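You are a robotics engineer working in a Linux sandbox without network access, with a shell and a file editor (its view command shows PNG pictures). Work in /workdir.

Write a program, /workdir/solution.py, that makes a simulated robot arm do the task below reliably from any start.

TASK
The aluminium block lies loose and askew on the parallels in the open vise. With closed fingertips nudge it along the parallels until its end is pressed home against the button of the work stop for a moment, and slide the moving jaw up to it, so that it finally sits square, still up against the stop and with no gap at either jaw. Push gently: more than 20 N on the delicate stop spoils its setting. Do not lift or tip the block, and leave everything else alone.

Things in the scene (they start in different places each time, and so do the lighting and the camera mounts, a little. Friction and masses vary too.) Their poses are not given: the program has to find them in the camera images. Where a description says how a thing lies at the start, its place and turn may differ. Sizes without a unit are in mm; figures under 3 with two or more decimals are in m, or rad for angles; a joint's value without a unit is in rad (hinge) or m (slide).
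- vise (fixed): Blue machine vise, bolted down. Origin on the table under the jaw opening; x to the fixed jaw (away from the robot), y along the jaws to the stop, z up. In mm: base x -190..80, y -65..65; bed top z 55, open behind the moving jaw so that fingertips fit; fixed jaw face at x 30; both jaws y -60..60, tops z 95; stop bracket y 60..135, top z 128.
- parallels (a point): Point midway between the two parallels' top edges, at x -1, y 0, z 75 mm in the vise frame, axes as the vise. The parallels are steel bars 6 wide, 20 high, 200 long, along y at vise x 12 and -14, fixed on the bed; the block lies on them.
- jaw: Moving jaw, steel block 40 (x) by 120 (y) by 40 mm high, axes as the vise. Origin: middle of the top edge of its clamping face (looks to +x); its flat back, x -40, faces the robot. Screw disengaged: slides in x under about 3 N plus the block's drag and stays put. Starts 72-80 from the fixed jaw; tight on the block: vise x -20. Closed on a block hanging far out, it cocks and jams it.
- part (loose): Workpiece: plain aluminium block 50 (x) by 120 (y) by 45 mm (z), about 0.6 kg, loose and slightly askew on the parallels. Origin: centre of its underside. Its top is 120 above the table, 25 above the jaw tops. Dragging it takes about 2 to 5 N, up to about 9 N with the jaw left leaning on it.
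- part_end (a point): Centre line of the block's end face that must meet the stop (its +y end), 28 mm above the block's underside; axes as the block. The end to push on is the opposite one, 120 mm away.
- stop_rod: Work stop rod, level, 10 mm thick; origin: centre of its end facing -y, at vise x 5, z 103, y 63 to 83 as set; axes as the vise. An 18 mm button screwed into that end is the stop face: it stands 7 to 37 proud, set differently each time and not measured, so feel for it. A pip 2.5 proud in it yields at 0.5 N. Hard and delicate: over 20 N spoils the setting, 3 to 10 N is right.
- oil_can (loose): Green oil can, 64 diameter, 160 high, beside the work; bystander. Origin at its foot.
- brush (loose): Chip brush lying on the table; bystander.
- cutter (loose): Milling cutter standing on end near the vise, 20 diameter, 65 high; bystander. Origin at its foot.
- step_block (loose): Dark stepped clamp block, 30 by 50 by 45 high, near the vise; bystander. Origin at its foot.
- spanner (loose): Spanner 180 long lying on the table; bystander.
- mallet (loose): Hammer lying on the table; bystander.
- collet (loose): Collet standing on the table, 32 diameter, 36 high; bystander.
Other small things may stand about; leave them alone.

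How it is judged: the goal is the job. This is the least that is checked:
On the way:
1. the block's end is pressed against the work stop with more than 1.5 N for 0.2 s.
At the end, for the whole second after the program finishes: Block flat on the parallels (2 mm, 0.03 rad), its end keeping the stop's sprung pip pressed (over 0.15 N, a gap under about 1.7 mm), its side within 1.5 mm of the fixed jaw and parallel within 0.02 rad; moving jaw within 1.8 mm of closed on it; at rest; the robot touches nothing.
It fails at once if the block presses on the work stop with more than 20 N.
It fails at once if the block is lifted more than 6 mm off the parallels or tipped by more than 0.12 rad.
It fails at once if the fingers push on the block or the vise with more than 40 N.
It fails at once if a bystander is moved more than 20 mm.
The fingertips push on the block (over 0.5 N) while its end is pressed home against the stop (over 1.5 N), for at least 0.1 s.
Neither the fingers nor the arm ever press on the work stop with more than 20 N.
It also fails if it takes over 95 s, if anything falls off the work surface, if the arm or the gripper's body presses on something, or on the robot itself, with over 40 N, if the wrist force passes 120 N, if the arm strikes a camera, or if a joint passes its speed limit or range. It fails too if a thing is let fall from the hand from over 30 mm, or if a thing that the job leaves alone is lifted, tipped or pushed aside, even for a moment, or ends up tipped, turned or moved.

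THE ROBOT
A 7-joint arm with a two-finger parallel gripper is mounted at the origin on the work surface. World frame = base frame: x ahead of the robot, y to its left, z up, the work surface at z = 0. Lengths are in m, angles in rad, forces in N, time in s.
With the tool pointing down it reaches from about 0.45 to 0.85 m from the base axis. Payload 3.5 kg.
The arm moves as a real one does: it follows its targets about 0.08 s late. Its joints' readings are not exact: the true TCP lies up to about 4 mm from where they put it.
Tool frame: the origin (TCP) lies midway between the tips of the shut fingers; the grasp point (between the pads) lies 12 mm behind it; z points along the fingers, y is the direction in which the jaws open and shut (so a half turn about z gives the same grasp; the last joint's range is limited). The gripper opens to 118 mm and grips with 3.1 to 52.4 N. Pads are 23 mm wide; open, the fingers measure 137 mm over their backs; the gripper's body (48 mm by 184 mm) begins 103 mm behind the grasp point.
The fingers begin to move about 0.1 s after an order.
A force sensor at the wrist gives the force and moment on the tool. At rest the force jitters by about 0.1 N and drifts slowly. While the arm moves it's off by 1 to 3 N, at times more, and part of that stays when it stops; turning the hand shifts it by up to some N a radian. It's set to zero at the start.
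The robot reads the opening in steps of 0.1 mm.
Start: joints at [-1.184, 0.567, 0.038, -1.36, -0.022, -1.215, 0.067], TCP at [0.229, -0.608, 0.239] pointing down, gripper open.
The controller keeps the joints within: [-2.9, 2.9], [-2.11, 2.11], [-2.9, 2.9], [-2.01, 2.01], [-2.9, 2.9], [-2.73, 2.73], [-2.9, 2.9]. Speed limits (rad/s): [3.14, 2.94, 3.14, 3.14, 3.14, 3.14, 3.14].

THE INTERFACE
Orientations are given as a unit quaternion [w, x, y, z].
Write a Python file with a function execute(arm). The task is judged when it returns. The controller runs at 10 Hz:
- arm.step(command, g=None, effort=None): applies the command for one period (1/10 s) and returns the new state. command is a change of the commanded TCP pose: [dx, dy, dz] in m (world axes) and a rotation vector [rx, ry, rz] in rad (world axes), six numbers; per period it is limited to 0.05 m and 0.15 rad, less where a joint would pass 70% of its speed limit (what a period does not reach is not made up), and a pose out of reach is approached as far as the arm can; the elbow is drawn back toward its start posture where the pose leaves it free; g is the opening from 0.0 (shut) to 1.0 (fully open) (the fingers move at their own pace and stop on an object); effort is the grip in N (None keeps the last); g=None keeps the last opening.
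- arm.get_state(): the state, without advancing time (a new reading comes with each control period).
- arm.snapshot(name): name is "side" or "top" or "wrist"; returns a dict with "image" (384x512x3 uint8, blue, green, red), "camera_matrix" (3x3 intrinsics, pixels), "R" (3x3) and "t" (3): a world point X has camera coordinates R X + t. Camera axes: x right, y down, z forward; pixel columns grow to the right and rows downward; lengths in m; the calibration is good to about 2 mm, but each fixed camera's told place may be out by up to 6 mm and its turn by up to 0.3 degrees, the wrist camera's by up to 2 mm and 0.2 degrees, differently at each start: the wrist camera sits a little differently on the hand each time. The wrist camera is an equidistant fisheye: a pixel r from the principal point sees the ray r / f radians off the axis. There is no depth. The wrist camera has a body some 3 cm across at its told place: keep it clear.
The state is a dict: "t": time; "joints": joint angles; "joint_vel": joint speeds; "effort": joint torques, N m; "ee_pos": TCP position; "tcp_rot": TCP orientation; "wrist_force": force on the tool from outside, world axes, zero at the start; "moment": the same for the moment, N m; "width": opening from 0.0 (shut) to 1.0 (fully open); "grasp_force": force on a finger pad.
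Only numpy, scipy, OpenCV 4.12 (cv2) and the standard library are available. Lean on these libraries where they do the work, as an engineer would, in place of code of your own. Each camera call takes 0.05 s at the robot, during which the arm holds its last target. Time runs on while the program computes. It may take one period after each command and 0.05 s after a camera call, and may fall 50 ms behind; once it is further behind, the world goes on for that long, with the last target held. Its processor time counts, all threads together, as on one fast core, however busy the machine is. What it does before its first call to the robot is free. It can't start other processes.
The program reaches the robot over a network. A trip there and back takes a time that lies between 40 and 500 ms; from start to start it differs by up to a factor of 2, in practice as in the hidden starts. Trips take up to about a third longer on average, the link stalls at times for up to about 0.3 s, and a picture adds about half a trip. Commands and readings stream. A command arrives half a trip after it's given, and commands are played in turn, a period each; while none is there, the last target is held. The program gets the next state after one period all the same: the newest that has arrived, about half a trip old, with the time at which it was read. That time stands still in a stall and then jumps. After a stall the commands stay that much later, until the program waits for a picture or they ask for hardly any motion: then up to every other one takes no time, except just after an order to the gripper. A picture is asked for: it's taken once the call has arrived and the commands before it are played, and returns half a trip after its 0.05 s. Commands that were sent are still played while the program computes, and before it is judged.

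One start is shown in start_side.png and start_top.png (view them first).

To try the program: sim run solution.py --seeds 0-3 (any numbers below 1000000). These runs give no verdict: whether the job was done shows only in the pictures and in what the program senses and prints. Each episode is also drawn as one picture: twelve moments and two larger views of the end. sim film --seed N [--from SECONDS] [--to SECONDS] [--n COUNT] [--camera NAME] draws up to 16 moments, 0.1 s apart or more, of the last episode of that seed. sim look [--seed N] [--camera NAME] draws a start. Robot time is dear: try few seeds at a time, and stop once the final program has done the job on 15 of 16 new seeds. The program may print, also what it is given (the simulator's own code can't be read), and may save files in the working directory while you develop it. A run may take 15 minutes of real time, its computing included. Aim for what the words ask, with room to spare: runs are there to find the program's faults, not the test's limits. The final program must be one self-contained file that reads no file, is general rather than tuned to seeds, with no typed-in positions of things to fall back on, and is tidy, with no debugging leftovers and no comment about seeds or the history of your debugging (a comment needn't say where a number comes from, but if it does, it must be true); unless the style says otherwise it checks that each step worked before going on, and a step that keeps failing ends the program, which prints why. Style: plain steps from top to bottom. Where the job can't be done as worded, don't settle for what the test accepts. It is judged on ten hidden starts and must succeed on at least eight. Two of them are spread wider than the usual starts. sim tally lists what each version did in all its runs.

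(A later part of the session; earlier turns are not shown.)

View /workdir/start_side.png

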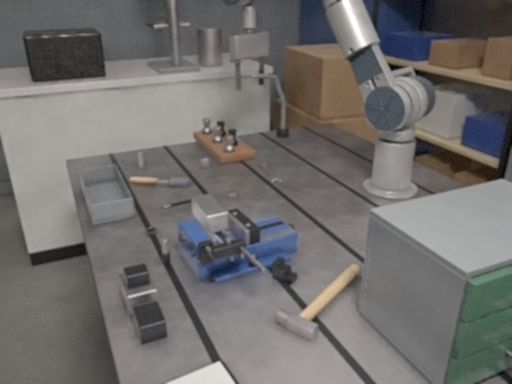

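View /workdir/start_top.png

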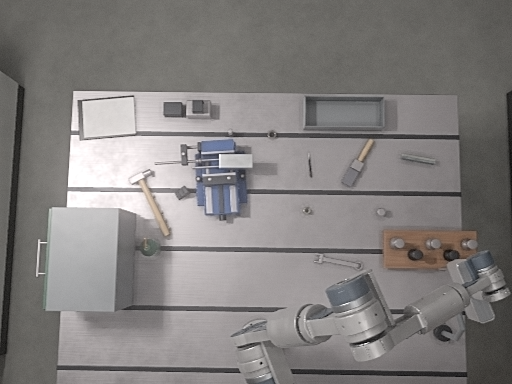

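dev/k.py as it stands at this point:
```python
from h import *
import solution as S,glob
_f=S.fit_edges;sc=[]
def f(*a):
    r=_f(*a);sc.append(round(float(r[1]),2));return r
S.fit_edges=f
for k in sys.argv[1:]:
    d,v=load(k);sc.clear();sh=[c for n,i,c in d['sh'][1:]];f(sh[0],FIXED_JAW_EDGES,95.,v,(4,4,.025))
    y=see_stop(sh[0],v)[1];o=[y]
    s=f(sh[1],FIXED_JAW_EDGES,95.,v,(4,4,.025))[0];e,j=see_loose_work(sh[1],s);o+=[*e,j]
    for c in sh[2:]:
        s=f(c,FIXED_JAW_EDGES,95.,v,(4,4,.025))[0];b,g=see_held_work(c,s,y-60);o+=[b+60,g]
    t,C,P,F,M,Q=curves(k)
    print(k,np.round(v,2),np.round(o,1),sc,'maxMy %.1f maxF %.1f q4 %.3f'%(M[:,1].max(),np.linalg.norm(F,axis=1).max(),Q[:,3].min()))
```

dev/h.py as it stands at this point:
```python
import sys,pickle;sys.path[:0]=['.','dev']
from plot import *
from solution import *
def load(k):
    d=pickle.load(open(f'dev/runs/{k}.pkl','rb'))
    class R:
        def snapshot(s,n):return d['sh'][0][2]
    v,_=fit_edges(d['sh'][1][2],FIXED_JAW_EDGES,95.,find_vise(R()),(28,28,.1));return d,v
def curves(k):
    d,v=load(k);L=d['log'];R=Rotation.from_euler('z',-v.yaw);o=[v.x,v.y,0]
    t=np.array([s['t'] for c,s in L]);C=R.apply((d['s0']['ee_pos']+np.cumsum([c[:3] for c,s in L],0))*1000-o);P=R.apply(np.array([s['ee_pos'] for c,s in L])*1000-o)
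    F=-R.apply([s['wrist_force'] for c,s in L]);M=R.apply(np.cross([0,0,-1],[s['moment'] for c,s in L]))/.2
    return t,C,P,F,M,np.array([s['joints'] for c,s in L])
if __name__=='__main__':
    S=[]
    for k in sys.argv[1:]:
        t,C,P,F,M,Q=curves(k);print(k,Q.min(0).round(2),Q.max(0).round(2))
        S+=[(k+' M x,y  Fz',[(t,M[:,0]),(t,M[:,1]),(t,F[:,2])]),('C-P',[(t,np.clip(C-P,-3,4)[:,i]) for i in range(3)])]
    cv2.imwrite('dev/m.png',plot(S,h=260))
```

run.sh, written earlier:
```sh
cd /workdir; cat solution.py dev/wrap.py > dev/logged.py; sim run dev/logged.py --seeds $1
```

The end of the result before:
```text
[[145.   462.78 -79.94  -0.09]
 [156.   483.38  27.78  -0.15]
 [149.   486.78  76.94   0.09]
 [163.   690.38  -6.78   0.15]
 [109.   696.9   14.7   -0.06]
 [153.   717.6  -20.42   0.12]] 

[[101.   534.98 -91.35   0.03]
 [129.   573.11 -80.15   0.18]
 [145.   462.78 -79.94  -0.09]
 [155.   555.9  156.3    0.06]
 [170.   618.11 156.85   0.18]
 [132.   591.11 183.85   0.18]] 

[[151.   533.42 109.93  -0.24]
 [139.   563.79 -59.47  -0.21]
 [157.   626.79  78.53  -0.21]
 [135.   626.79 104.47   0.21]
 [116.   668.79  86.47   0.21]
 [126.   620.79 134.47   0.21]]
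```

```bash
cd /workdir; for s in 145 153 132 151 101; do bash dev/run.sh $s; done | tee dev/o.txt; python3 dev/k.py $(awk '/ log /{print $2}' dev/o.txt); python3 dev/h.py $(awk '/ log /{print $2}' dev/o.txt | head -3)
```

View /workdir/dev/m.png

```text
seed 145: ran (51.31 s, 0.53 s of it while the program computed)
  peaks (forces smoothed over 0.04 s; joint_speed as a share of its limit): {'wrist_N': 12.87, 'joint_speed': 0.2}
  printed:
    stop at y 63.0 or beyond, block's near end at y -138.8, jaw at x -43.8
    block pressed with 5.9 N, up to 0.9 N of it drag; its end is at y 62.1
    jaw pressed up with 11.4 N
    block pressed with 7.7 N, up to 1.8 N of it drag; its end is at y 62.3
    gap seen at the jaws 0.5 (when just pressed 0.5), at the stop 0.2 (felt -0.2)
    done: the block is square, against the stop and between the shut jaws
    log 55978
seed 145 drawn, picture: /workdir/pics/film_15_145.png
1 run
seed 153: ran (51.93 s, 0.46 s of it while the program computed)
  peaks (forces smoothed over 0.04 s; joint_speed as a share of its limit): {'wrist_N': 17.9, 'joint_speed': 0.21}
  printed:
    stop at y 64.5 or beyond, block's near end at y -124.0, jaw at x -48.5
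    block pressed with 5.9 N, up to 1.3 N of it drag; its end is at y 64.6
    jaw pressed up with 13.6 N
    block pressed with 8.1 N, up to 2.5 N of it drag; its end is at y 64.7
    gap seen at the jaws 0.6 (when just pressed 0.3), at the stop 0.7 (felt -0.1)
    done: the block is square, against the stop and between the shut jaws
    log 6157
seed 153 drawn, picture: /workdir/pics/film_16_153.png
1 run
seed 132: ran (50.7 s, 0.43 s of it while the program computed)
  peaks (forces smoothed over 0.04 s; joint_speed as a share of its limit): {'wrist_N': 19.33, 'joint_speed': 0.21}
  printed:
    stop at y 52.5 or beyond, block's near end at y -122.6, jaw at x -44.4
    block pressed with 6.1 N, up to 1.5 N of it drag; its end is at y 53.3
    jaw pressed up with 13.3 N
    block pressed with 7.0 N, up to 3.0 N of it drag; its end is at y 53.4
    gap seen at the jaws -0.0 (when just pressed 0.1), at the stop 1.5 (felt -0.1)
    done: the block is square, against the stop and between the shut jaws
    log 75892
seed 132 drawn, picture: /workdir/pics/film_17_132.png
1 run
seed 151: ran (54.01 s, 0.44 s of it while the program computed)
  peaks (forces smoothed over 0.04 s; joint_speed as a share of its limit): {'wrist_N': 14.9, 'joint_speed': 0.23}
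  printed:
    stop at y 55.0 or beyond, block's near end at y -138.7, jaw at x -49.6
    block pressed with 7.7 N, up to 1.2 N of it drag; its end is at y 62.5
    jaw pressed up with 12.8 N
    block pressed with 7.0 N, up to 2.4 N of it drag; its end is at y 62.5
    gap seen at the jaws -0.0 (when just pressed -0.1), at the stop -0.0 (felt -0.0)
    done: the block is square, against the stop and between the shut jaws
    log 81396
seed 151 drawn, picture: /workdir/pics/film_18_151.png
1 run
seed 101: ran (47.23 s, 0.51 s of it while the program computed)
  peaks (forces smoothed over 0.04 s; joint_speed as a share of its limit): {'wrist_N': 12.78, 'joint_speed': 0.18}
  printed:
    stop at y 49.0 or beyond, block's near end at y -121.8, jaw at x -48.7
    block pressed with 6.0 N, up to 1.0 N of it drag; its end is at y 48.7
    jaw pressed up with 12.4 N
    block pressed with 6.3 N, up to 2.0 N of it drag; its end is at y 48.8
    gap seen at the jaws 0.1 (when just pressed 0.1), at the stop -0.6 (felt -0.1)
    done: the block is square, against the stop and between the shut jaws
    log 18917
seed 101 drawn, picture: /workdir/pics/film_19_101.png
1 run
55978 [ 4.6433e+02 -7.0430e+01 -1.3000e-01] [  63.    -9.  -138.8  -43.8   60.5    0.5   61.9    0.5] [0.9, 0.91, 0.85, 0.98, 0.72, 0.86, 0.79, 0.78, 0.91, 0.84] maxMy 7.7 maxF 13.8 q4 -1.984
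6157 [ 7.0902e+02 -8.9100e+00  1.3000e-01] [  64.5   -2.8 -124.   -48.5   63.4    0.3   63.9    0.6] [0.87, 0.83, 0.95, 0.91, 0.77, 0.78, 0.89, 0.79, 0.81, 0.91] maxMy 8.2 maxF 18.2 q4 -1.672
75892 [5.9853e+02 1.9834e+02 1.4000e-01] [ 5.250e+01 -2.000e-01 -1.226e+02 -4.440e+01  5.140e+01  1.000e-01
  5.190e+01 -0.000e+00] [0.92, 1.06, 0.99, 1.02, 0.83, 0.91, 0.91, 0.78, 0.9, 0.88] maxMy 7.6 maxF 19.8 q4 -1.886
81396 [ 5.2332e+02  1.2970e+02 -2.0000e-01] [ 5.500e+01 -8.900e+00 -1.387e+02 -4.960e+01  6.170e+01 -1.000e-01
  6.250e+01 -0.000e+00] [0.86, 1.0, 0.9, 0.92, 0.71, 0.85, 0.81, 0.72, 0.85, 0.81] maxMy 7.7 maxF 15.1 q4 -1.960
18917 [ 5.0584e+02 -6.5970e+01  2.0000e-02] [ 4.900e+01 -3.500e+00 -1.218e+02 -4.870e+01  4.800e+01  1.000e-01
  4.930e+01  1.000e-01] [1.01, 0.91, 1.0, 1.08, 0.78, 0.91, 0.89, 0.77, 0.92, 0.89] maxMy 6.8 maxF 13.7 q4 -1.985
55978 [-1.19  0.02 -0.17 -1.98 -0.03 -1.35 -0.35] [ 0.05  0.63  0.3  -1.26  0.11 -0.7   0.17]
6157 [-1.19  0.27 -0.   -1.67 -0.17 -1.35 -0.24] [ 0.02  0.84  0.37 -1.17  0.   -0.81  0.11]
75892 [-1.19  0.08 -0.06 -1.89 -0.15 -1.35  0.01] [ 0.45  0.66  0.44 -1.26  0.05 -0.71  0.45]
```

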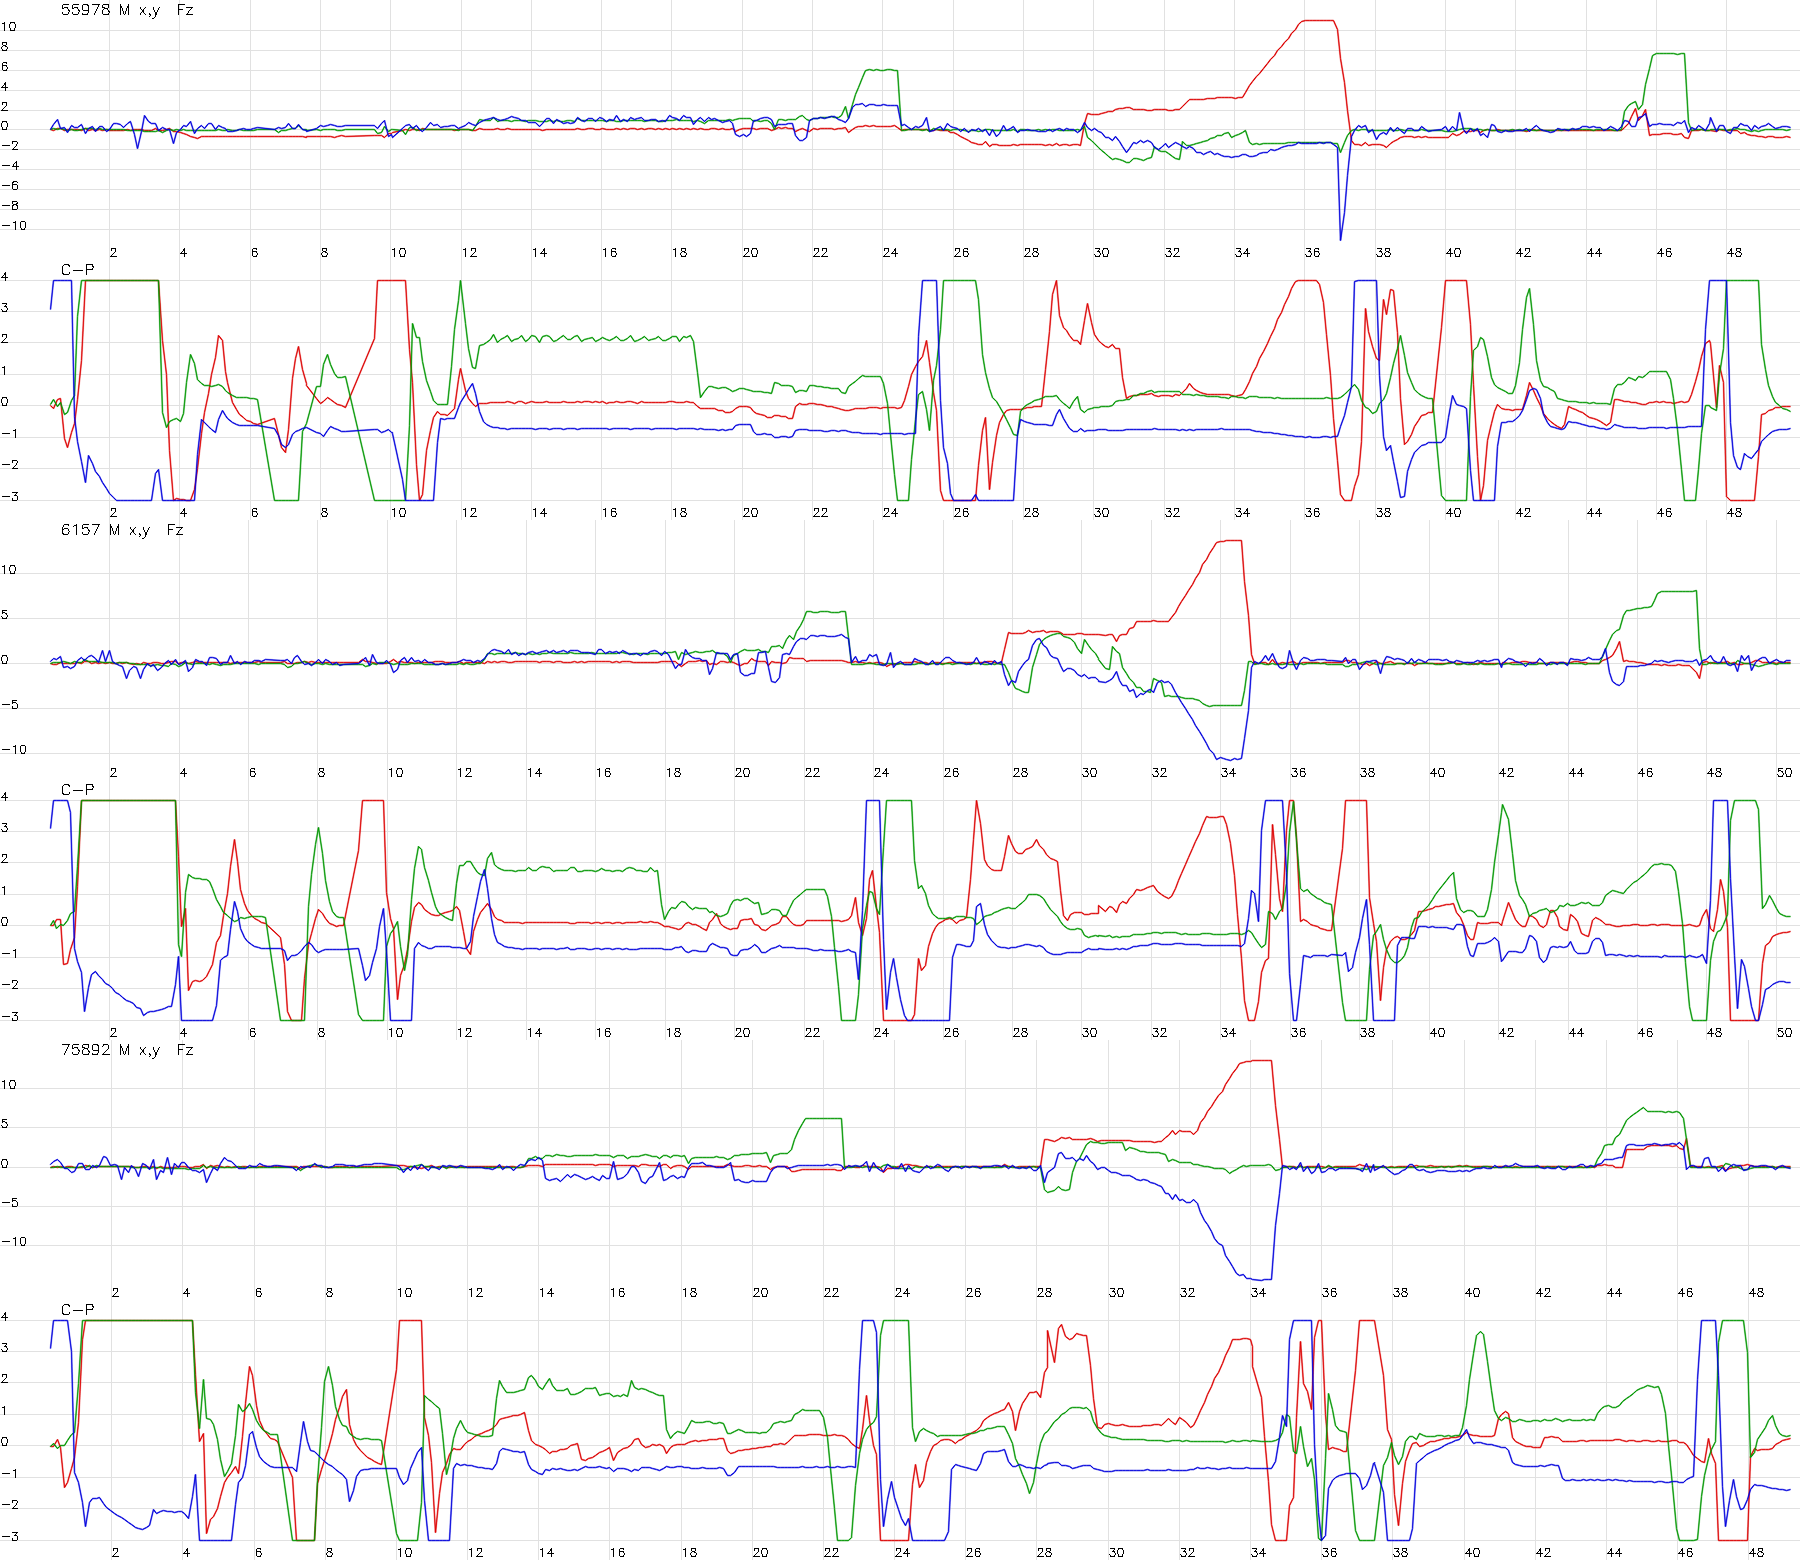

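View /workdir/pics/film_17_132.png

View /workdir/pics/film_15_145.png

```bash
cd /workdir; cat solution.py
```

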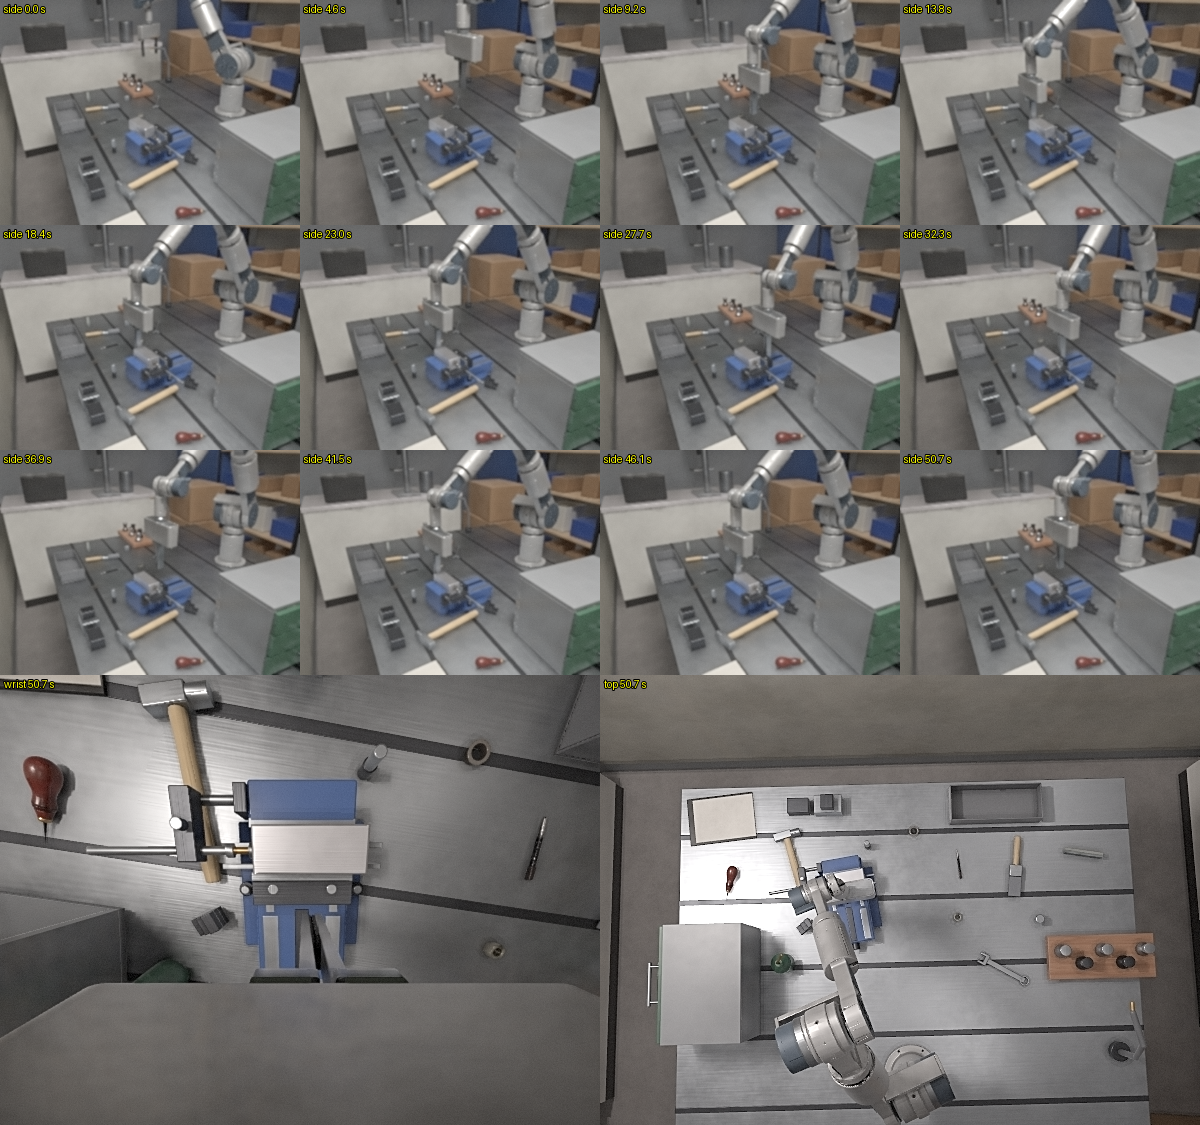

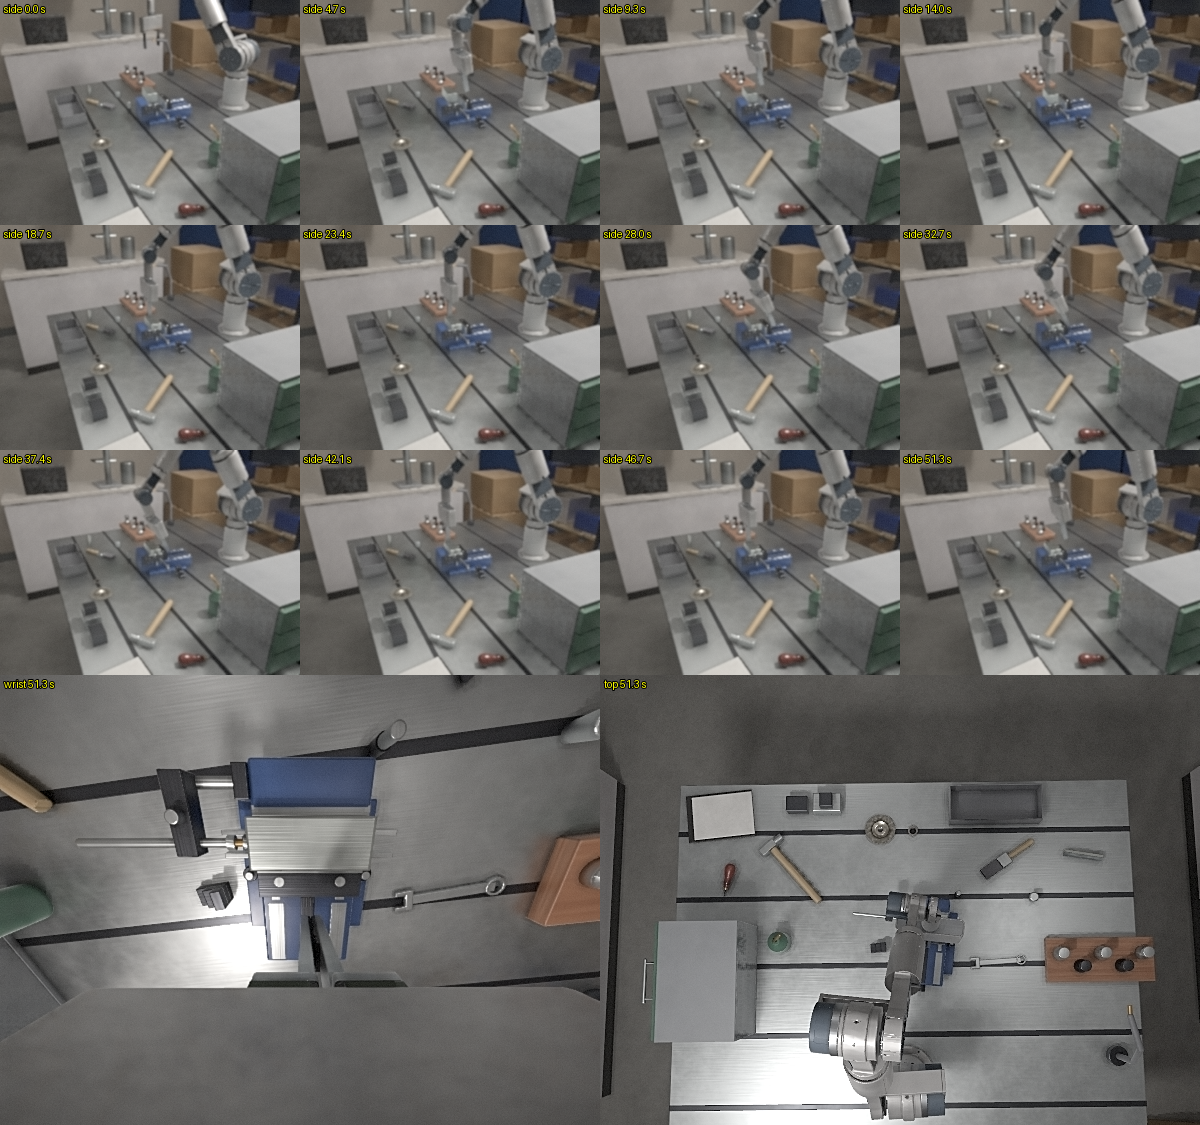

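```text
"""Seat a block in a vise: push it home against the work stop, then slide the jaw up to it.

Lengths are in mm, angles in rad, forces in N. The cameras find the vise, the block and the
jaw; the last millimetres of every push are felt with the wrist sensor.
"""
from collections import namedtuple
from functools import partial

import cv2
import numpy as np
from scipy.spatial.transform import Rotation

# The robot.
PERIOD = 0.1                # s
SHOULDER_HEIGHT = 283.0
WRIST_TO_TIP = 340.0
WRIST_MIN_REACH = 515.0     # shoulder to wrist, with the elbow clear of its limit
SENSOR_TO_TIP = 200.0
FINGER_HALF_X = 11.5        # half sizes of the shut fingertips
FINGER_HALF_Y = 9.5
CAMERA_AHEAD = 65.0         # from the fingertips, along the tool's x
STIFFNESS_ALONG_JAWS = 9.0  # N/mm
STIFFNESS_ACROSS_JAWS = 3.2

# The work, in the vise frame.
JAW_TOP = 95.0
JAW_THICKNESS = 40.0
JAW_SHUT_X = -20.0
FIXED_PLATE_BACK_X = 38.0   # each jaw is faced with a bright plate
MOVING_PLATE_THICKNESS = 10.0
JAW_DRAG = 3.0
BLOCK_TOP = 120.0
BLOCK_HALF_LENGTH = 60.0
MAX_BLOCK_DRAG = 9.0
STOP_X, STOP_Z = 5.0, 103.0
ROD_END_Y = (63.0, 83.0)
BUTTON_THICKNESS = 6.0

# The plan.
TRANSIT_Z = 300.0
HOVER_Z = 150.0
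BLOCK_PUSH_Z = 104.0
JAW_PUSH_Z = 80.0
CLEARANCE = 9.0             # the fingers come down this far from what they will push
FEEL_DISTANCE = 7.0         # feeling starts this far before the expected contact
FEEL_SPEEDS = (1.0, 2.5)    # mm/s; any slower and the joints stick
STOP_PRESS = 4.0            # force on the stop, over the block's drag
JAW_PRESS = 7.0             # force on the jaw, over its own drag and the block's
LAST_RETRY_TIME = 62.0      # s
LAST_PUSH_TIME = 86.0       # s

# The checks.
MIN_CONTRAST = 0.4
SEEN_GAP_TOLERANCE = 1.5    # on the jaws' gap, which includes the camera's error of scale
SEEN_END_TOLERANCE = 5.0    # camera against fingertips, on where the block's end is
REPEAT_TOLERANCE = 0.7      # between two readings taken the same way


class StepFailed(Exception):
    """A step did not work; the message says why."""


class Frame(namedtuple("Frame", "x y yaw")):
    """A level frame on the work surface."""

    def world(self, x, y, z):
        c, s = np.cos(self.yaw), np.sin(self.yaw)
        return np.stack(np.broadcast_arrays(self.x + c * x - s * y, self.y + s * x + c * y, z), -1)

    def local(self, point):
        c, s = np.cos(self.yaw), np.sin(self.yaw)
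        dx, dy = point[0] - self.x, point[1] - self.y
        return c * dx + s * dy, -s * dx + c * dy

    def child(self, x, y, yaw=0.0):
        return Frame(*self.world(x, y, 0.0)[:2], self.yaw + yaw)

    def direction(self, x, y):
        return self.world(x, y, 0.0) - self.world(0.0, 0.0, 0.0)


# ---------------------------------------------------------------- seeing

def edge(start, end, pieces=1):
    """A straight edge, cut into pieces (x0, y0, x1, y1) that are scored one by one."""
    points = np.linspace(start, end, pieces + 1)
    return list(np.hstack([points[:-1], points[1:]]))


# Edges seen from above, each set in its own body's frame.
FIXED_JAW_EDGES = np.array(
    edge((30, -58), (30, 58), 3) + edge((38, -56), (38, 56), 3) + edge((78.5, -56), (78.5, 56), 3)
    + edge((40, 58.5), (76, 58.5)) + edge((40, -58.5), (76, -58.5))
    + edge((31, 60), (37, 60)) + edge((31, -60), (37, -60)))
MOVING_JAW_EDGES = np.array(
    edge((0, -58), (0, 58), 2) + edge((-10, -58), (-10, 58), 3)
    + edge((-39.5, -58), (-39.5, -20)) + edge((-39.5, 20), (-39.5, 58))
    + edge((-4, 60), (-38, 60)) + edge((-4, -60), (-38, -60))
    + [(x, y - 2, x, y + 2) for x in (-14, -26) for y in (-35, 35)])    # rims of two screw heads
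BLOCK_EDGES = np.array(
    edge((24.4, -57), (24.4, 57), 3) + edge((-24.4, -57), (-24.4, 57), 3)
    + edge((-22, 59.4), (22, 59.4), 2) + edge((-22, -59.4), (22, -59.4), 2))


def sample(view, image, points, fisheye=True):
    """The values of an image at a 2-D array of world points."""
    ray = points / 1000 @ view["R"].T + view["t"]
    if fisheye:
        radius = np.hypot(ray[..., 0], ray[..., 1]) + 1e-12
        scale = np.arctan2(radius, ray[..., 2]) / radius
    else:
        scale = 1 / ray[..., 2]
    matrix = view["camera_matrix"]
    pixels = ray[..., :2] * scale[..., None] * np.diag(matrix)[:2] + matrix[:2, 2]
    return cv2.remap(image, pixels.astype(np.float32), None, cv2.INTER_LINEAR)


def blueness(view):
    """Positive on blue paint, about zero on steel, negative on brass."""
    image = view["image"].astype(np.float32)
    return 3 * (image[..., 0] - image[..., 2]) / (image.sum(2) + 30)


def paint_pattern(x, y):
    """How much blue paint shows from above at a point of the vise frame."""
    y = np.abs(y)
    paint = 1.0 * (((x > 40) & (x < 80) & (y < 60)) | ((x > -190) & (x < 30) & (y < 65))
                   | ((x > -150) & (x < 30) & (y < 85)))
    paint[(x > -90) & (x < -45) & (y < 62)] = 0.0                   # moving jaw
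    paint[(x < -45) & ((y < 10) | ((y > 33) & (y < 55)))] = 0.0     # screw and slideways
    paint[(x > -45) & (x < 30)] *= 0.5                              # partly under the block
    return paint.astype(np.float32)


def find_vise(robot):
    """The vise's rough pose, from its blue paint in the top camera."""
    cell, half, centre = 3.0, 60, -55.0
    xs, ys = np.arange(150, 1100, cell), np.arange(-600, 600, cell)
    table = Frame(0, 0, 0).world(*np.meshgrid(xs, ys, indexing="ij"), 50.0)
    patch = np.mgrid[-half:half + 1, -half:half + 1] * cell
    for _ in range(3):
        view = robot.snapshot("top")
        plan = sample(view, blueness(view), table, fisheye=False)
        matches = []
        for yaw in np.arange(-0.75, 0.76, 0.03):
            x, y = Frame(0, 0, yaw).local(patch)
            scores = cv2.matchTemplate(plan, paint_pattern(x + centre, y), cv2.TM_CCOEFF_NORMED)
            _, score, _, (col, row) = cv2.minMaxLoc(scores)
            matches.append((score, Frame(xs[row + half], ys[col + half], yaw).child(-centre, 0)))
        score, vise = max(matches)
        if score > 0.5:
            return vise
    raise StepFailed("the top camera does not show the vise")


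def fit_edges(view, edges, z, guess, reach):
    """The pose within reach (x, y, yaw) of a guess that puts edges at height z on colour steps.

    Returns the pose and the mean contrast across the edges.
    """
    along = edges[:, 2:] - edges[:, :2]
    across = along[:, ::-1] * [1, -1] / np.linalg.norm(along, axis=1, keepdims=True)
    points = edges[:, None, :2] + along[:, None] * np.linspace(0, 1, 6)[:, None]
    image = np.log(view["image"].astype(np.float32) + 20)
    best = np.zeros(3)
    for span, step, side in ((reach, (2, 2, 0.025), 1.8),
                             (np.minimum(reach, (2, 2, 0.03)), (0.5, 0.5, 0.006), 1.0),
                             ((0.5, 0.5, 0.006), (0.125, 0.125, 0.0015), 1.0)):
        axes = [s * np.arange(-round(r / s), round(r / s) + 1) for r, s in zip(span, step)]
        poses = best + np.stack(np.meshgrid(*axes), -1).reshape(-1, 3)
        probes = np.stack([points + side * across[:, None], points - side * across[:, None]])
        placed = Frame(*poses.T[..., None]).world(*probes.reshape(-1, 2).T, z)
        colours = sample(view, image, guess.world(placed[..., 0], placed[..., 1], z))
        colours = colours.reshape(len(poses), 2, len(edges), -1, 3).mean(3)
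        contrast = np.sqrt(np.linalg.norm(colours[:, 0] - colours[:, 1], axis=2)).mean(1)
        best = poses[contrast.argmax()]
    return guess.child(*best), contrast.max()


def locate(view, name, edges, z, guess, reach):
    pose, contrast = fit_edges(view, edges, z, guess, reach)
    if contrast < MIN_CONTRAST:
        raise StepFailed(f"the wrist camera does not show the {name} clearly")
    return pose


def look(robot, vise, y, measure, reach=(4, 4, 0.025)):
    """Hold the wrist camera over the jaw opening at y; return measure(view, vise as seen)."""
    for shift in (0, 12, -12):
        robot.go(vise, -CAMERA_AHEAD, y + shift, HOVER_Z)
        view = robot.snapshot("wrist")
        try:
            return measure(view, locate(view, "fixed jaw", FIXED_JAW_EDGES, JAW_TOP, vise, reach))
        except StepFailed as failure:
            reason = failure
    raise reason


def plate_edge_x(view, vise, near):
    """The exact x of a jaw plate's back edge, which is known to lie close to x = near."""
    xs = near + np.arange(-3.2, 3.25, 0.1)
    strip = vise.world(*np.meshgrid(xs, np.arange(-50.0, 51.0)), JAW_TOP)
    profile = sample(view, view["image"].astype(np.float32), strip).mean(0)
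    change = np.linalg.norm(profile[14:] - profile[:-14], axis=1)
    return np.average(xs[7:-7], weights=np.maximum(change - 0.6 * change.max(), 1e-9))


def see_stop(view, vise):
    """The vise, and the least y the button's face can have, judged from the brass screw behind it."""
    blue = blueness(view)
    ys = np.arange(22.0, ROD_END_Y[1] + 2, 0.5)
    axis = vise.world(*np.meshgrid(STOP_X + np.arange(-3.0, 3.1), ys), STOP_Z)
    rod = vise.world(*np.meshgrid(STOP_X + np.arange(-2.0, 2.1), np.arange(88.0, 104.0)), STOP_Z)
    brass = np.median(sample(view, blue, rod)) - np.median(sample(view, blue, axis), axis=1)
    is_brass = brass > max(0.12, 0.45 * brass.max())
    runs = np.flatnonzero(np.diff(is_brass, prepend=False, append=False)).reshape(-1, 2)
    short = 5.0     # a run under this length may be the pip, and such a screw may not show at all
    starts = [ys[a] for a, b in runs if ys[b - 1] - ys[a] >= short] or [ys[a] for a, _ in runs]
    return vise, min(starts, default=ROD_END_Y[0] - short) - BUTTON_THICKNESS


def see_loose_work(view, vise):
    """The centre (x, y) of the block's near end, and the moving jaw's x."""
    block = locate(view, "block", BLOCK_EDGES, BLOCK_TOP, vise.child(-6, -65), (16, 36, 0.2))
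    jaw = locate(view, "moving jaw", MOVING_JAW_EDGES, JAW_TOP, vise.child(-46, 0), (10, 2, 0.025))
    return vise.local(block.child(0, -BLOCK_HALF_LENGTH)), vise.local(jaw)[0]


def see_held_work(view, vise, expected_y):
    """The y of the block's centre, and how far the moving jaw is from shut on it."""
    jaw = locate(view, "moving jaw", MOVING_JAW_EDGES, JAW_TOP, vise.child(-34, 0), (18, 2, 0.025))
    moving_x = plate_edge_x(view, vise, vise.local(jaw)[0] - MOVING_PLATE_THICKNESS)
    fixed_error = plate_edge_x(view, vise, FIXED_PLATE_BACK_X) - FIXED_PLATE_BACK_X
    gap = JAW_SHUT_X - (moving_x + MOVING_PLATE_THICKNESS - fixed_error)
    play = max(gap, 0) / 2
    guess = vise.child(STOP_X + fixed_error - play, expected_y)
    block = locate(view, "block", BLOCK_EDGES, BLOCK_TOP, guess, (play, 16, play / 40))
    return vise.local(block)[1], gap


# ---------------------------------------------------------------- moving and feeling

def lean_at(vise, x, y, z):
    """How far the hand must lean toward the fixed jaw for the elbow to reach a point."""
    tip = vise.world(x, y, z)[:2]
    rise = min(z + WRIST_TO_TIP - SHOULDER_HEIGHT, WRIST_MIN_REACH)
    ahead = tip @ vise.direction(1, 0)[:2]
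    needed = np.sqrt(max(WRIST_MIN_REACH ** 2 - rise ** 2 - tip @ tip + ahead ** 2, 0))
    return np.arcsin(np.clip((needed - ahead) / WRIST_TO_TIP, 0, 0.45))


def hand_rotation(vise, lean):
    """Fingers down and opening along the vise's y, the wrist leaning toward its x."""
    return Rotation.from_euler("xyz", [np.pi, lean, vise.yaw])


class Robot:
    """The arm, with a running account of the pose it has been sent to."""

    def __init__(self, arm):
        self.arm = arm
        self.state = arm.get_state()
        self.target = self.position
        self.rotation = self.orientation
        self.rest_moment = self.state["moment"]
        self.fresh = True

    @property
    def position(self):
        return 1000 * np.asarray(self.state["ee_pos"])

    @property
    def orientation(self):
        return Rotation.from_quat(self.state["tcp_rot"], scalar_first=True)

    @property
    def time(self):
        return self.state["t"]

    def snapshot(self, camera):
        return self.arm.snapshot(camera)

    def step(self, shift=np.zeros(3), turn=np.zeros(3), opening=None):
        before = self.time
        self.state = self.arm.step([*(shift / 1000), *turn], g=opening)
        self.target = self.target + shift
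        self.fresh = self.time > before

    def glide(self, point, rotation=None, speed=200.0):
        """Send a smooth straight move, without waiting for the arm to finish it."""
        rotation = self.rotation if rotation is None else rotation
        shift, turn = point - self.target, (rotation * self.rotation.inv()).as_rotvec()
        steps = 3 + int(max(np.linalg.norm(shift) / speed, np.linalg.norm(turn) / 0.5) / PERIOD)
        for share in np.diff(0.5 - 0.5 * np.cos(np.linspace(0, np.pi, steps + 1))):
            self.step(share * shift, share * turn)
        self.rotation = rotation

    def settle(self):
        """Wait for rest, zero the sensor there, and tell whether the target was reached."""
        recent = [self.state]
        for _ in range(30):
            self.step()
            if self.fresh:
                recent = recent[-2:] + [self.state]
            arrived = (np.linalg.norm(self.position - self.target) < 2.5
                       and (self.orientation * self.rotation.inv()).magnitude() < 0.02)
            still = len(recent) == 3 and np.ptp([s["ee_pos"] for s in recent], axis=0).max() < 1e-4
            if arrived and still:
                break
        self.target = self.position
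        if not arrived:
            self.rotation = self.orientation
        self.rest_moment = np.mean([s["moment"] for s in recent], axis=0)
        return arrived

    def go(self, vise, x, y, z):
        """Move to a point of the vise frame, level at HOVER_Z and then down, and come to rest."""
        rotation = hand_rotation(vise, lean_at(vise, x, y, z))
        for _ in range(2):
            self.glide(vise.world(x, y, HOVER_Z), rotation)
            if z < HOVER_Z:
                self.glide(vise.world(x, y, z), speed=80.0)
            if self.settle() and abs(self.state["wrist_force"][2]) < 8:
                return
            self.rise()
        raise StepFailed("the fingers cannot get to their place: it is blocked or out of reach")

    def rise(self, z=HOVER_Z):
        self.glide(np.append(self.target[:2], max(z, self.target[2])), speed=150.0)

    def load(self, direction=None):
        """The sideways force that the fingertips exert: along a direction, or its size.

        It is taken from the wrist moment, which motion disturbs far less than the force reading.
        """
        moment = self.state["moment"] - self.rest_moment
        force = np.cross(self.rotation.apply([0, 0, 1]), moment) / (SENSOR_TO_TIP / 1000)
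        return np.linalg.norm(force) if direction is None else force @ direction

    def slide(self, point, limit, speed=12.0):
        """Push steadily through free travel to a point; return the drag that was met."""
        shift = point - self.target
        distance = np.linalg.norm(shift)
        steps = 1 + int(distance / speed / PERIOD)
        loads = []
        for _ in range(steps):
            self.step(shift / steps)
            loads.append(self.load(shift / distance))
            if loads[-1] > limit:
                raise StepFailed(f"something resists with {loads[-1]:.1f} N where it should slide freely")
        sliding = [load for load in loads if load > 0.3]
        return np.percentile(sliding, 70) if len(sliding) >= 3 else 0.0

    def press(self, direction, force, stiffness, travel):
        """Creep on until the fingertips have pushed with a force for half a second.

        Readings come late, so the creep slows as the target's lead over the last reported
        position nears what the arm gives under a little more than that force.
        Returns the force that was held.
        """
        start = self.target
        max_lead = (force + 3.0) / stiffness
        held = 0
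        while held < 5:
            load = self.load(direction)
            if not self.fresh:                          # the link has stalled
                advance = 0.0
            elif load > force - (0.8 if held else 0):
                held += 1
                advance = -0.1 if load > force + 5 else 0.0
            else:
                held = 0
                room = max_lead - (self.target - self.position) @ direction
                advance = np.clip(0.4 * room, *np.multiply(FEEL_SPEEDS, PERIOD))
            if (self.target - start) @ direction > travel:
                raise StepFailed("nothing firm was felt where it should be")
            if self.time > LAST_PUSH_TIME:
                raise StepFailed("time ran out while feeling for contact")
            self.step(advance * direction)
        return self.load(direction)

    def withdraw(self, direction):
        """Back away from a push, then rise clear of the work."""
        self.glide(self.target - CLEARANCE * direction, speed=12.0)
        self.rise()


# ---------------------------------------------------------------- the job

def press_on_stop(robot, vise, drag):
    """Feel the block onto the stop; return the y of its centre there, by the fingers' position."""
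    travel = ROD_END_Y[1] - 2 * BLOCK_HALF_LENGTH - FINGER_HALF_Y - vise.local(robot.target)[1]
    force = robot.press(vise.direction(0, 1), drag + STOP_PRESS, STIFFNESS_ALONG_JAWS, travel)
    block_y = vise.local(robot.position)[1] + FINGER_HALF_Y + BLOCK_HALF_LENGTH
    print(f"block pressed with {force:.1f} N, up to {drag:.1f} N of it drag; "
          f"its end is at y {block_y + BLOCK_HALF_LENGTH:.1f}")
    return block_y


def push_block_home(robot, vise, near_end, stop_y):
    """Push the loose block to the stop, steering it to the middle of the parallels.

    Returns the y of its centre at the stop, and its drag.
    """
    x, y = near_end[0], near_end[1] - FINGER_HALF_Y
    feel_y = stop_y - FEEL_DISTANCE - 2 * BLOCK_HALF_LENGTH - FINGER_HALF_Y
    steer = 0.1 * max(feel_y - y, 0)
    robot.go(vise, x, y - CLEARANCE, BLOCK_PUSH_Z)
    try:
        goal = vise.world(np.clip(0, x - steer, x + steer), feel_y, BLOCK_PUSH_Z)
        drag = robot.slide(goal, limit=MAX_BLOCK_DRAG + 3)
        for allowance in (drag, drag + 3):
            block_y = press_on_stop(robot, vise, allowance)
            if block_y + BLOCK_HALF_LENGTH > stop_y - SEEN_END_TOLERANCE:
                return block_y, drag
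        raise StepFailed("the block sticks before it reaches the stop")
    finally:
        robot.withdraw(vise.direction(0, 1))


def close_jaw(robot, vise, jaw_x, block_y, drag):
    """Slide the moving jaw up to the block, pushing in the middle of their overlap."""
    y = block_y / 2
    lean = lean_at(vise, jaw_x - JAW_THICKNESS - FINGER_HALF_X - CLEARANCE, y, JAW_PUSH_Z)
    behind = JAW_THICKNESS + FINGER_HALF_X / np.cos(lean) + (JAW_TOP - JAW_PUSH_Z) * np.tan(lean)
    force = JAW_DRAG + drag + JAW_PRESS
    robot.go(vise, jaw_x - behind - CLEARANCE, y, JAW_PUSH_Z)
    try:
        robot.slide(vise.world(JAW_SHUT_X - behind - FEEL_DISTANCE, y, JAW_PUSH_Z), limit=force + 5)
        force = robot.press(vise.direction(1, 0), force, STIFFNESS_ACROSS_JAWS, travel=3 * FEEL_DISTANCE)
        print(f"jaw pressed up with {force:.1f} N")
    finally:
        robot.withdraw(vise.direction(1, 0))


def reseat_block(robot, vise, block_y, drag):
    """Press the block home between the shut jaws; return the y of its centre as felt."""
    y = block_y - BLOCK_HALF_LENGTH - FINGER_HALF_Y
    robot.go(vise, STOP_X, y - CLEARANCE, BLOCK_PUSH_Z)
    try:
        robot.glide(vise.world(STOP_X, y - SEEN_END_TOLERANCE, BLOCK_PUSH_Z), speed=12.0)
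        return press_on_stop(robot, vise, drag)
    finally:
        robot.withdraw(vise.direction(0, 1))


def seat_block(robot):
    # 1. Find the vise, rise over the clutter, shut the fingers and go there.
    vise = find_vise(robot)
    robot.rise(TRANSIT_Z)
    robot.step(opening=0.0)
    robot.glide(vise.world(-CAMERA_AHEAD, 40.0, TRANSIT_Z), hand_rotation(vise, 0), speed=280.0)
    if robot.state["width"] > 0.05:
        raise StepFailed("the fingers did not shut")

    # 2. Measure the vise, the stop, the block and the jaw from close by.
    vise, stop_y = look(robot, vise, 40.0, see_stop, reach=(28, 28, 0.1))
    near_end, jaw_x = look(robot, vise, -60.0, see_loose_work)
    print(f"stop at y {stop_y:.1f} or beyond, block's near end at y {near_end[1]:.1f}, jaw at x {jaw_x:.1f}")

    # 3. Push the block home.
    home_y, drag = push_block_home(robot, vise, near_end, stop_y)

    see_result = partial(see_held_work, expected_y=home_y)
    for extra_force in (0.0, 2.0):
        # 4. Slide the jaw up, which squares the block against the fixed jaw.
        close_jaw(robot, vise, jaw_x, home_y, drag + extra_force)
        seen_y, pressed_gap = look(robot, vise, home_y, see_result)

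        # 5. Squaring can ease the block off the stop: press it home again, now rubbing on both jaws.
        held_drag = min(2 * drag + extra_force, MAX_BLOCK_DRAG)
        felt_y = reseat_block(robot, vise, min(seen_y, home_y), held_drag)

        # 6. Check. With the jaws shut on it, the block is square and has no gap at either side.
        seen_y, gap = look(robot, vise, home_y, see_result)
        print(f"gap seen at the jaws {gap:.1f} (when just pressed {pressed_gap:.1f}), "
              f"at the stop {home_y - seen_y:.1f} (felt {home_y - felt_y:.1f})")
        shut = gap < min(SEEN_GAP_TOLERANCE, pressed_gap + REPEAT_TOLERANCE)
        home = home_y - felt_y < REPEAT_TOLERANCE and home_y - seen_y < SEEN_END_TOLERANCE
        if shut and home:
            return
        if robot.time > LAST_RETRY_TIME:
            break
        jaw_x = JAW_SHUT_X - gap
    raise StepFailed("the block is not against the stop" if shut else "a gap remains at the jaws")


def execute(arm):
    robot = Robot(arm)
    try:
        seat_block(robot)
        print("done: the block is square, against the stop and between the shut jaws")
    except StepFailed as reason:
        print(f"stopped: {reason}")
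```

```bash
cd /workdir; python3 - <<'E'
s=open('solution.py').read()
def rep(a,b):
    global s
    assert s.count(a)==1,a
    s=s.replace(a,b)
rep('def load(self, direction=None):','def load(self, direction):')
rep('The sideways force that the fingertips exert: along a direction, or its size.','The force that the fingertips exert along a level direction.')
rep('return np.linalg.norm(force) if direction is None else force @ direction','return force @ direction')
rep('rise = min(z + WRIST_TO_TIP - SHOULDER_HEIGHT, WRIST_MIN_REACH)','rise = z + WRIST_TO_TIP - SHOULDER_HEIGHT')
rep('MIN_CONTRAST = 0.4\n','MIN_PAINT_MATCH = 0.5\nMIN_CONTRAST = 0.4\nBLOCKED_FORCE = 8.0         # upward on the fingers, where they should hang free\n')
rep('score > 0.5','score > MIN_PAINT_MATCH')
rep('[2]) < 8:','[2]) < BLOCKED_FORCE:')
rep('def locate(view, name, edges, z, guess, reach):\n','def locate(view, name, edges, z, guess, reach):\n    """The fitted pose of a named thing, provided that its edges show clearly."""\n')
rep('    def rise(self, z=HOVER_Z):\n','    def rise(self, z=HOVER_Z):\n        """Go straight up to at least a height."""\n')
open('solution.py','w').write(s)
E
sim run solution.py --seeds 2000-2007 | tee dev/f1.txt
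```

```text
seed 2000: ran (50.19 s, 0.48 s of it while the program computed)
  peaks (forces smoothed over 0.04 s; joint_speed as a share of its limit): {'wrist_N': 16.23, 'joint_speed': 0.2}
  printed:
    stop at y 33.0 or beyond, block's near end at y -132.5, jaw at x -45.0
    block pressed with 6.2 N, up to 1.8 N of it drag; its end is at y 33.7
    jaw pressed up with 13.3 N
    block pressed with 7.9 N, up to 3.6 N of it drag; its end is at y 33.8
    gap seen at the jaws 0.2 (when just pressed 0.2), at the stop 0.5 (felt -0.1)
    done: the block is square, against the stop and between the shut jaws
seed 2001: ran (55.89 s, 0.34 s of it while the program computed)
  peaks (forces smoothed over 0.04 s; joint_speed as a share of its limit): {'wrist_N': 15.89, 'joint_speed': 0.19}
  printed:
    stop at y 32.5 or beyond, block's near end at y -139.3, jaw at x -47.2
    block pressed with 6.0 N, up to 1.0 N of it drag; its end is at y 32.0
    jaw pressed up with 13.2 N
    block pressed with 6.5 N, up to 2.0 N of it drag; its end is at y 32.1
    gap seen at the jaws 0.6 (when just pressed 0.3), at the stop -1.5 (felt -0.1)
    done: the block is square, against the stop and between the shut jaws
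seed 2002: ran (49.36 s, 0.38 s of it while the program computed)
  peaks (forces smoothed over 0.04 s; joint_speed as a share of its limit): {'wrist_N': 15.12, 'joint_speed': 0.2}
  printed:
    stop at y 49.5 or beyond, block's near end at y -123.7, jaw at x -45.1
    block pressed with 8.2 N, up to 1.1 N of it drag; its end is at y 49.5
    jaw pressed up with 12.7 N
    block pressed with 6.3 N, up to 2.2 N of it drag; its end is at y 49.7
    gap seen at the jaws -0.0 (when just pressed -0.0), at the stop 0.0 (felt -0.2)
    done: the block is square, against the stop and between the shut jaws
seed 2003: ran (51.09 s, 0.43 s of it while the program computed)
  peaks (forces smoothed over 0.04 s; joint_speed as a share of its limit): {'wrist_N': 17.77, 'joint_speed': 0.21}
  printed:
    stop at y 53.0 or beyond, block's near end at y -138.4, jaw at x -42.1
    block pressed with 6.3 N, up to 1.1 N of it drag; its end is at y 52.4
    jaw pressed up with 13.3 N
    block pressed with 6.5 N, up to 2.2 N of it drag; its end is at y 52.5
    gap seen at the jaws -0.4 (when just pressed -0.3), at the stop -1.4 (felt -0.1)
    done: the block is square, against the stop and between the shut jaws
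seed 2004: ran (48.71 s, 0.38 s of it while the program computed)
  peaks (forces smoothed over 0.04 s; joint_speed as a share of its limit): {'wrist_N': 12.42, 'joint_speed': 0.19}
  printed:
    stop at y 39.5 or beyond, block's near end at y -139.9, jaw at x -45.5
    block pressed with 5.6 N, up to 1.0 N of it drag; its end is at y 38.8
    jaw pressed up with 12.3 N
    block pressed with 6.8 N, up to 2.1 N of it drag; its end is at y 39.0
    gap seen at the jaws -0.1 (when just pressed 0.0), at the stop -1.6 (felt -0.1)
    done: the block is square, against the stop and between the shut jaws
seed 2005: ran (52.47 s, 0.44 s of it while the program computed)
  peaks (forces smoothed over 0.04 s; joint_speed as a share of its limit): {'wrist_N': 16.37, 'joint_speed': 0.2}
  printed:
    stop at y 53.5 or beyond, block's near end at y -144.5, jaw at x -50.6
    block pressed with 6.3 N, up to 1.0 N of it drag; its end is at y 54.8
    jaw pressed up with 12.1 N
    block pressed with 6.9 N, up to 2.0 N of it drag; its end is at y 54.9
    gap seen at the jaws -0.2 (when just pressed -0.3), at the stop 2.0 (felt -0.0)
    done: the block is square, against the stop and between the shut jaws
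seed 2006: ran (56.87 s, 0.38 s of it while the program computed)
  peaks (forces smoothed over 0.04 s; joint_speed as a share of its limit): {'wrist_N': 17.78, 'joint_speed': 0.2}
  printed:
    stop at y 65.5 or beyond, block's near end at y -123.0, jaw at x -48.9
    block pressed with 6.6 N, up to 1.7 N of it drag; its end is at y 71.0
    jaw pressed up with 13.4 N
    block pressed with 7.9 N, up to 3.3 N of it drag; its end is at y 71.0
    gap seen at the jaws -0.2 (when just pressed -0.1), at the stop -1.5 (felt -0.1)
    done: the block is square, against the stop and between the shut jaws
seed 2007: ran (51.0 s, 0.44 s of it while the program computed)
  peaks (forces smoothed over 0.04 s; joint_speed as a share of its limit): {'wrist_N': 13.67, 'joint_speed': 0.19}
  printed:
    stop at y 47.5 or beyond, block's near end at y -128.9, jaw at x -48.1
    block pressed with 6.0 N, up to 1.3 N of it drag; its end is at y 48.7
    jaw pressed up with 13.0 N
    block pressed with 7.0 N, up to 2.5 N of it drag; its end is at y 48.8
    gap seen at the jaws -0.3 (when just pressed -0.1), at the stop 1.5 (felt -0.1)
    done: the block is square, against the stop and between the shut jaws
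seed 2000 drawn, picture: /workdir/pics/film_27_2000.png
seed 2001 drawn, picture: /workdir/pics/film_27_2001.png
seed 2002 drawn, picture: /workdir/pics/film_27_2002.png
seed 2003 drawn, picture: /workdir/pics/film_27_2003.png
seed 2004 drawn, picture: /workdir/pics/film_27_2004.png
seed 2005 drawn, picture: /workdir/pics/film_27_2005.png
seed 2006 drawn, picture: /workdir/pics/film_27_2006.png
seed 2007 drawn, picture: /workdir/pics/film_27_2007.png
8 run
```

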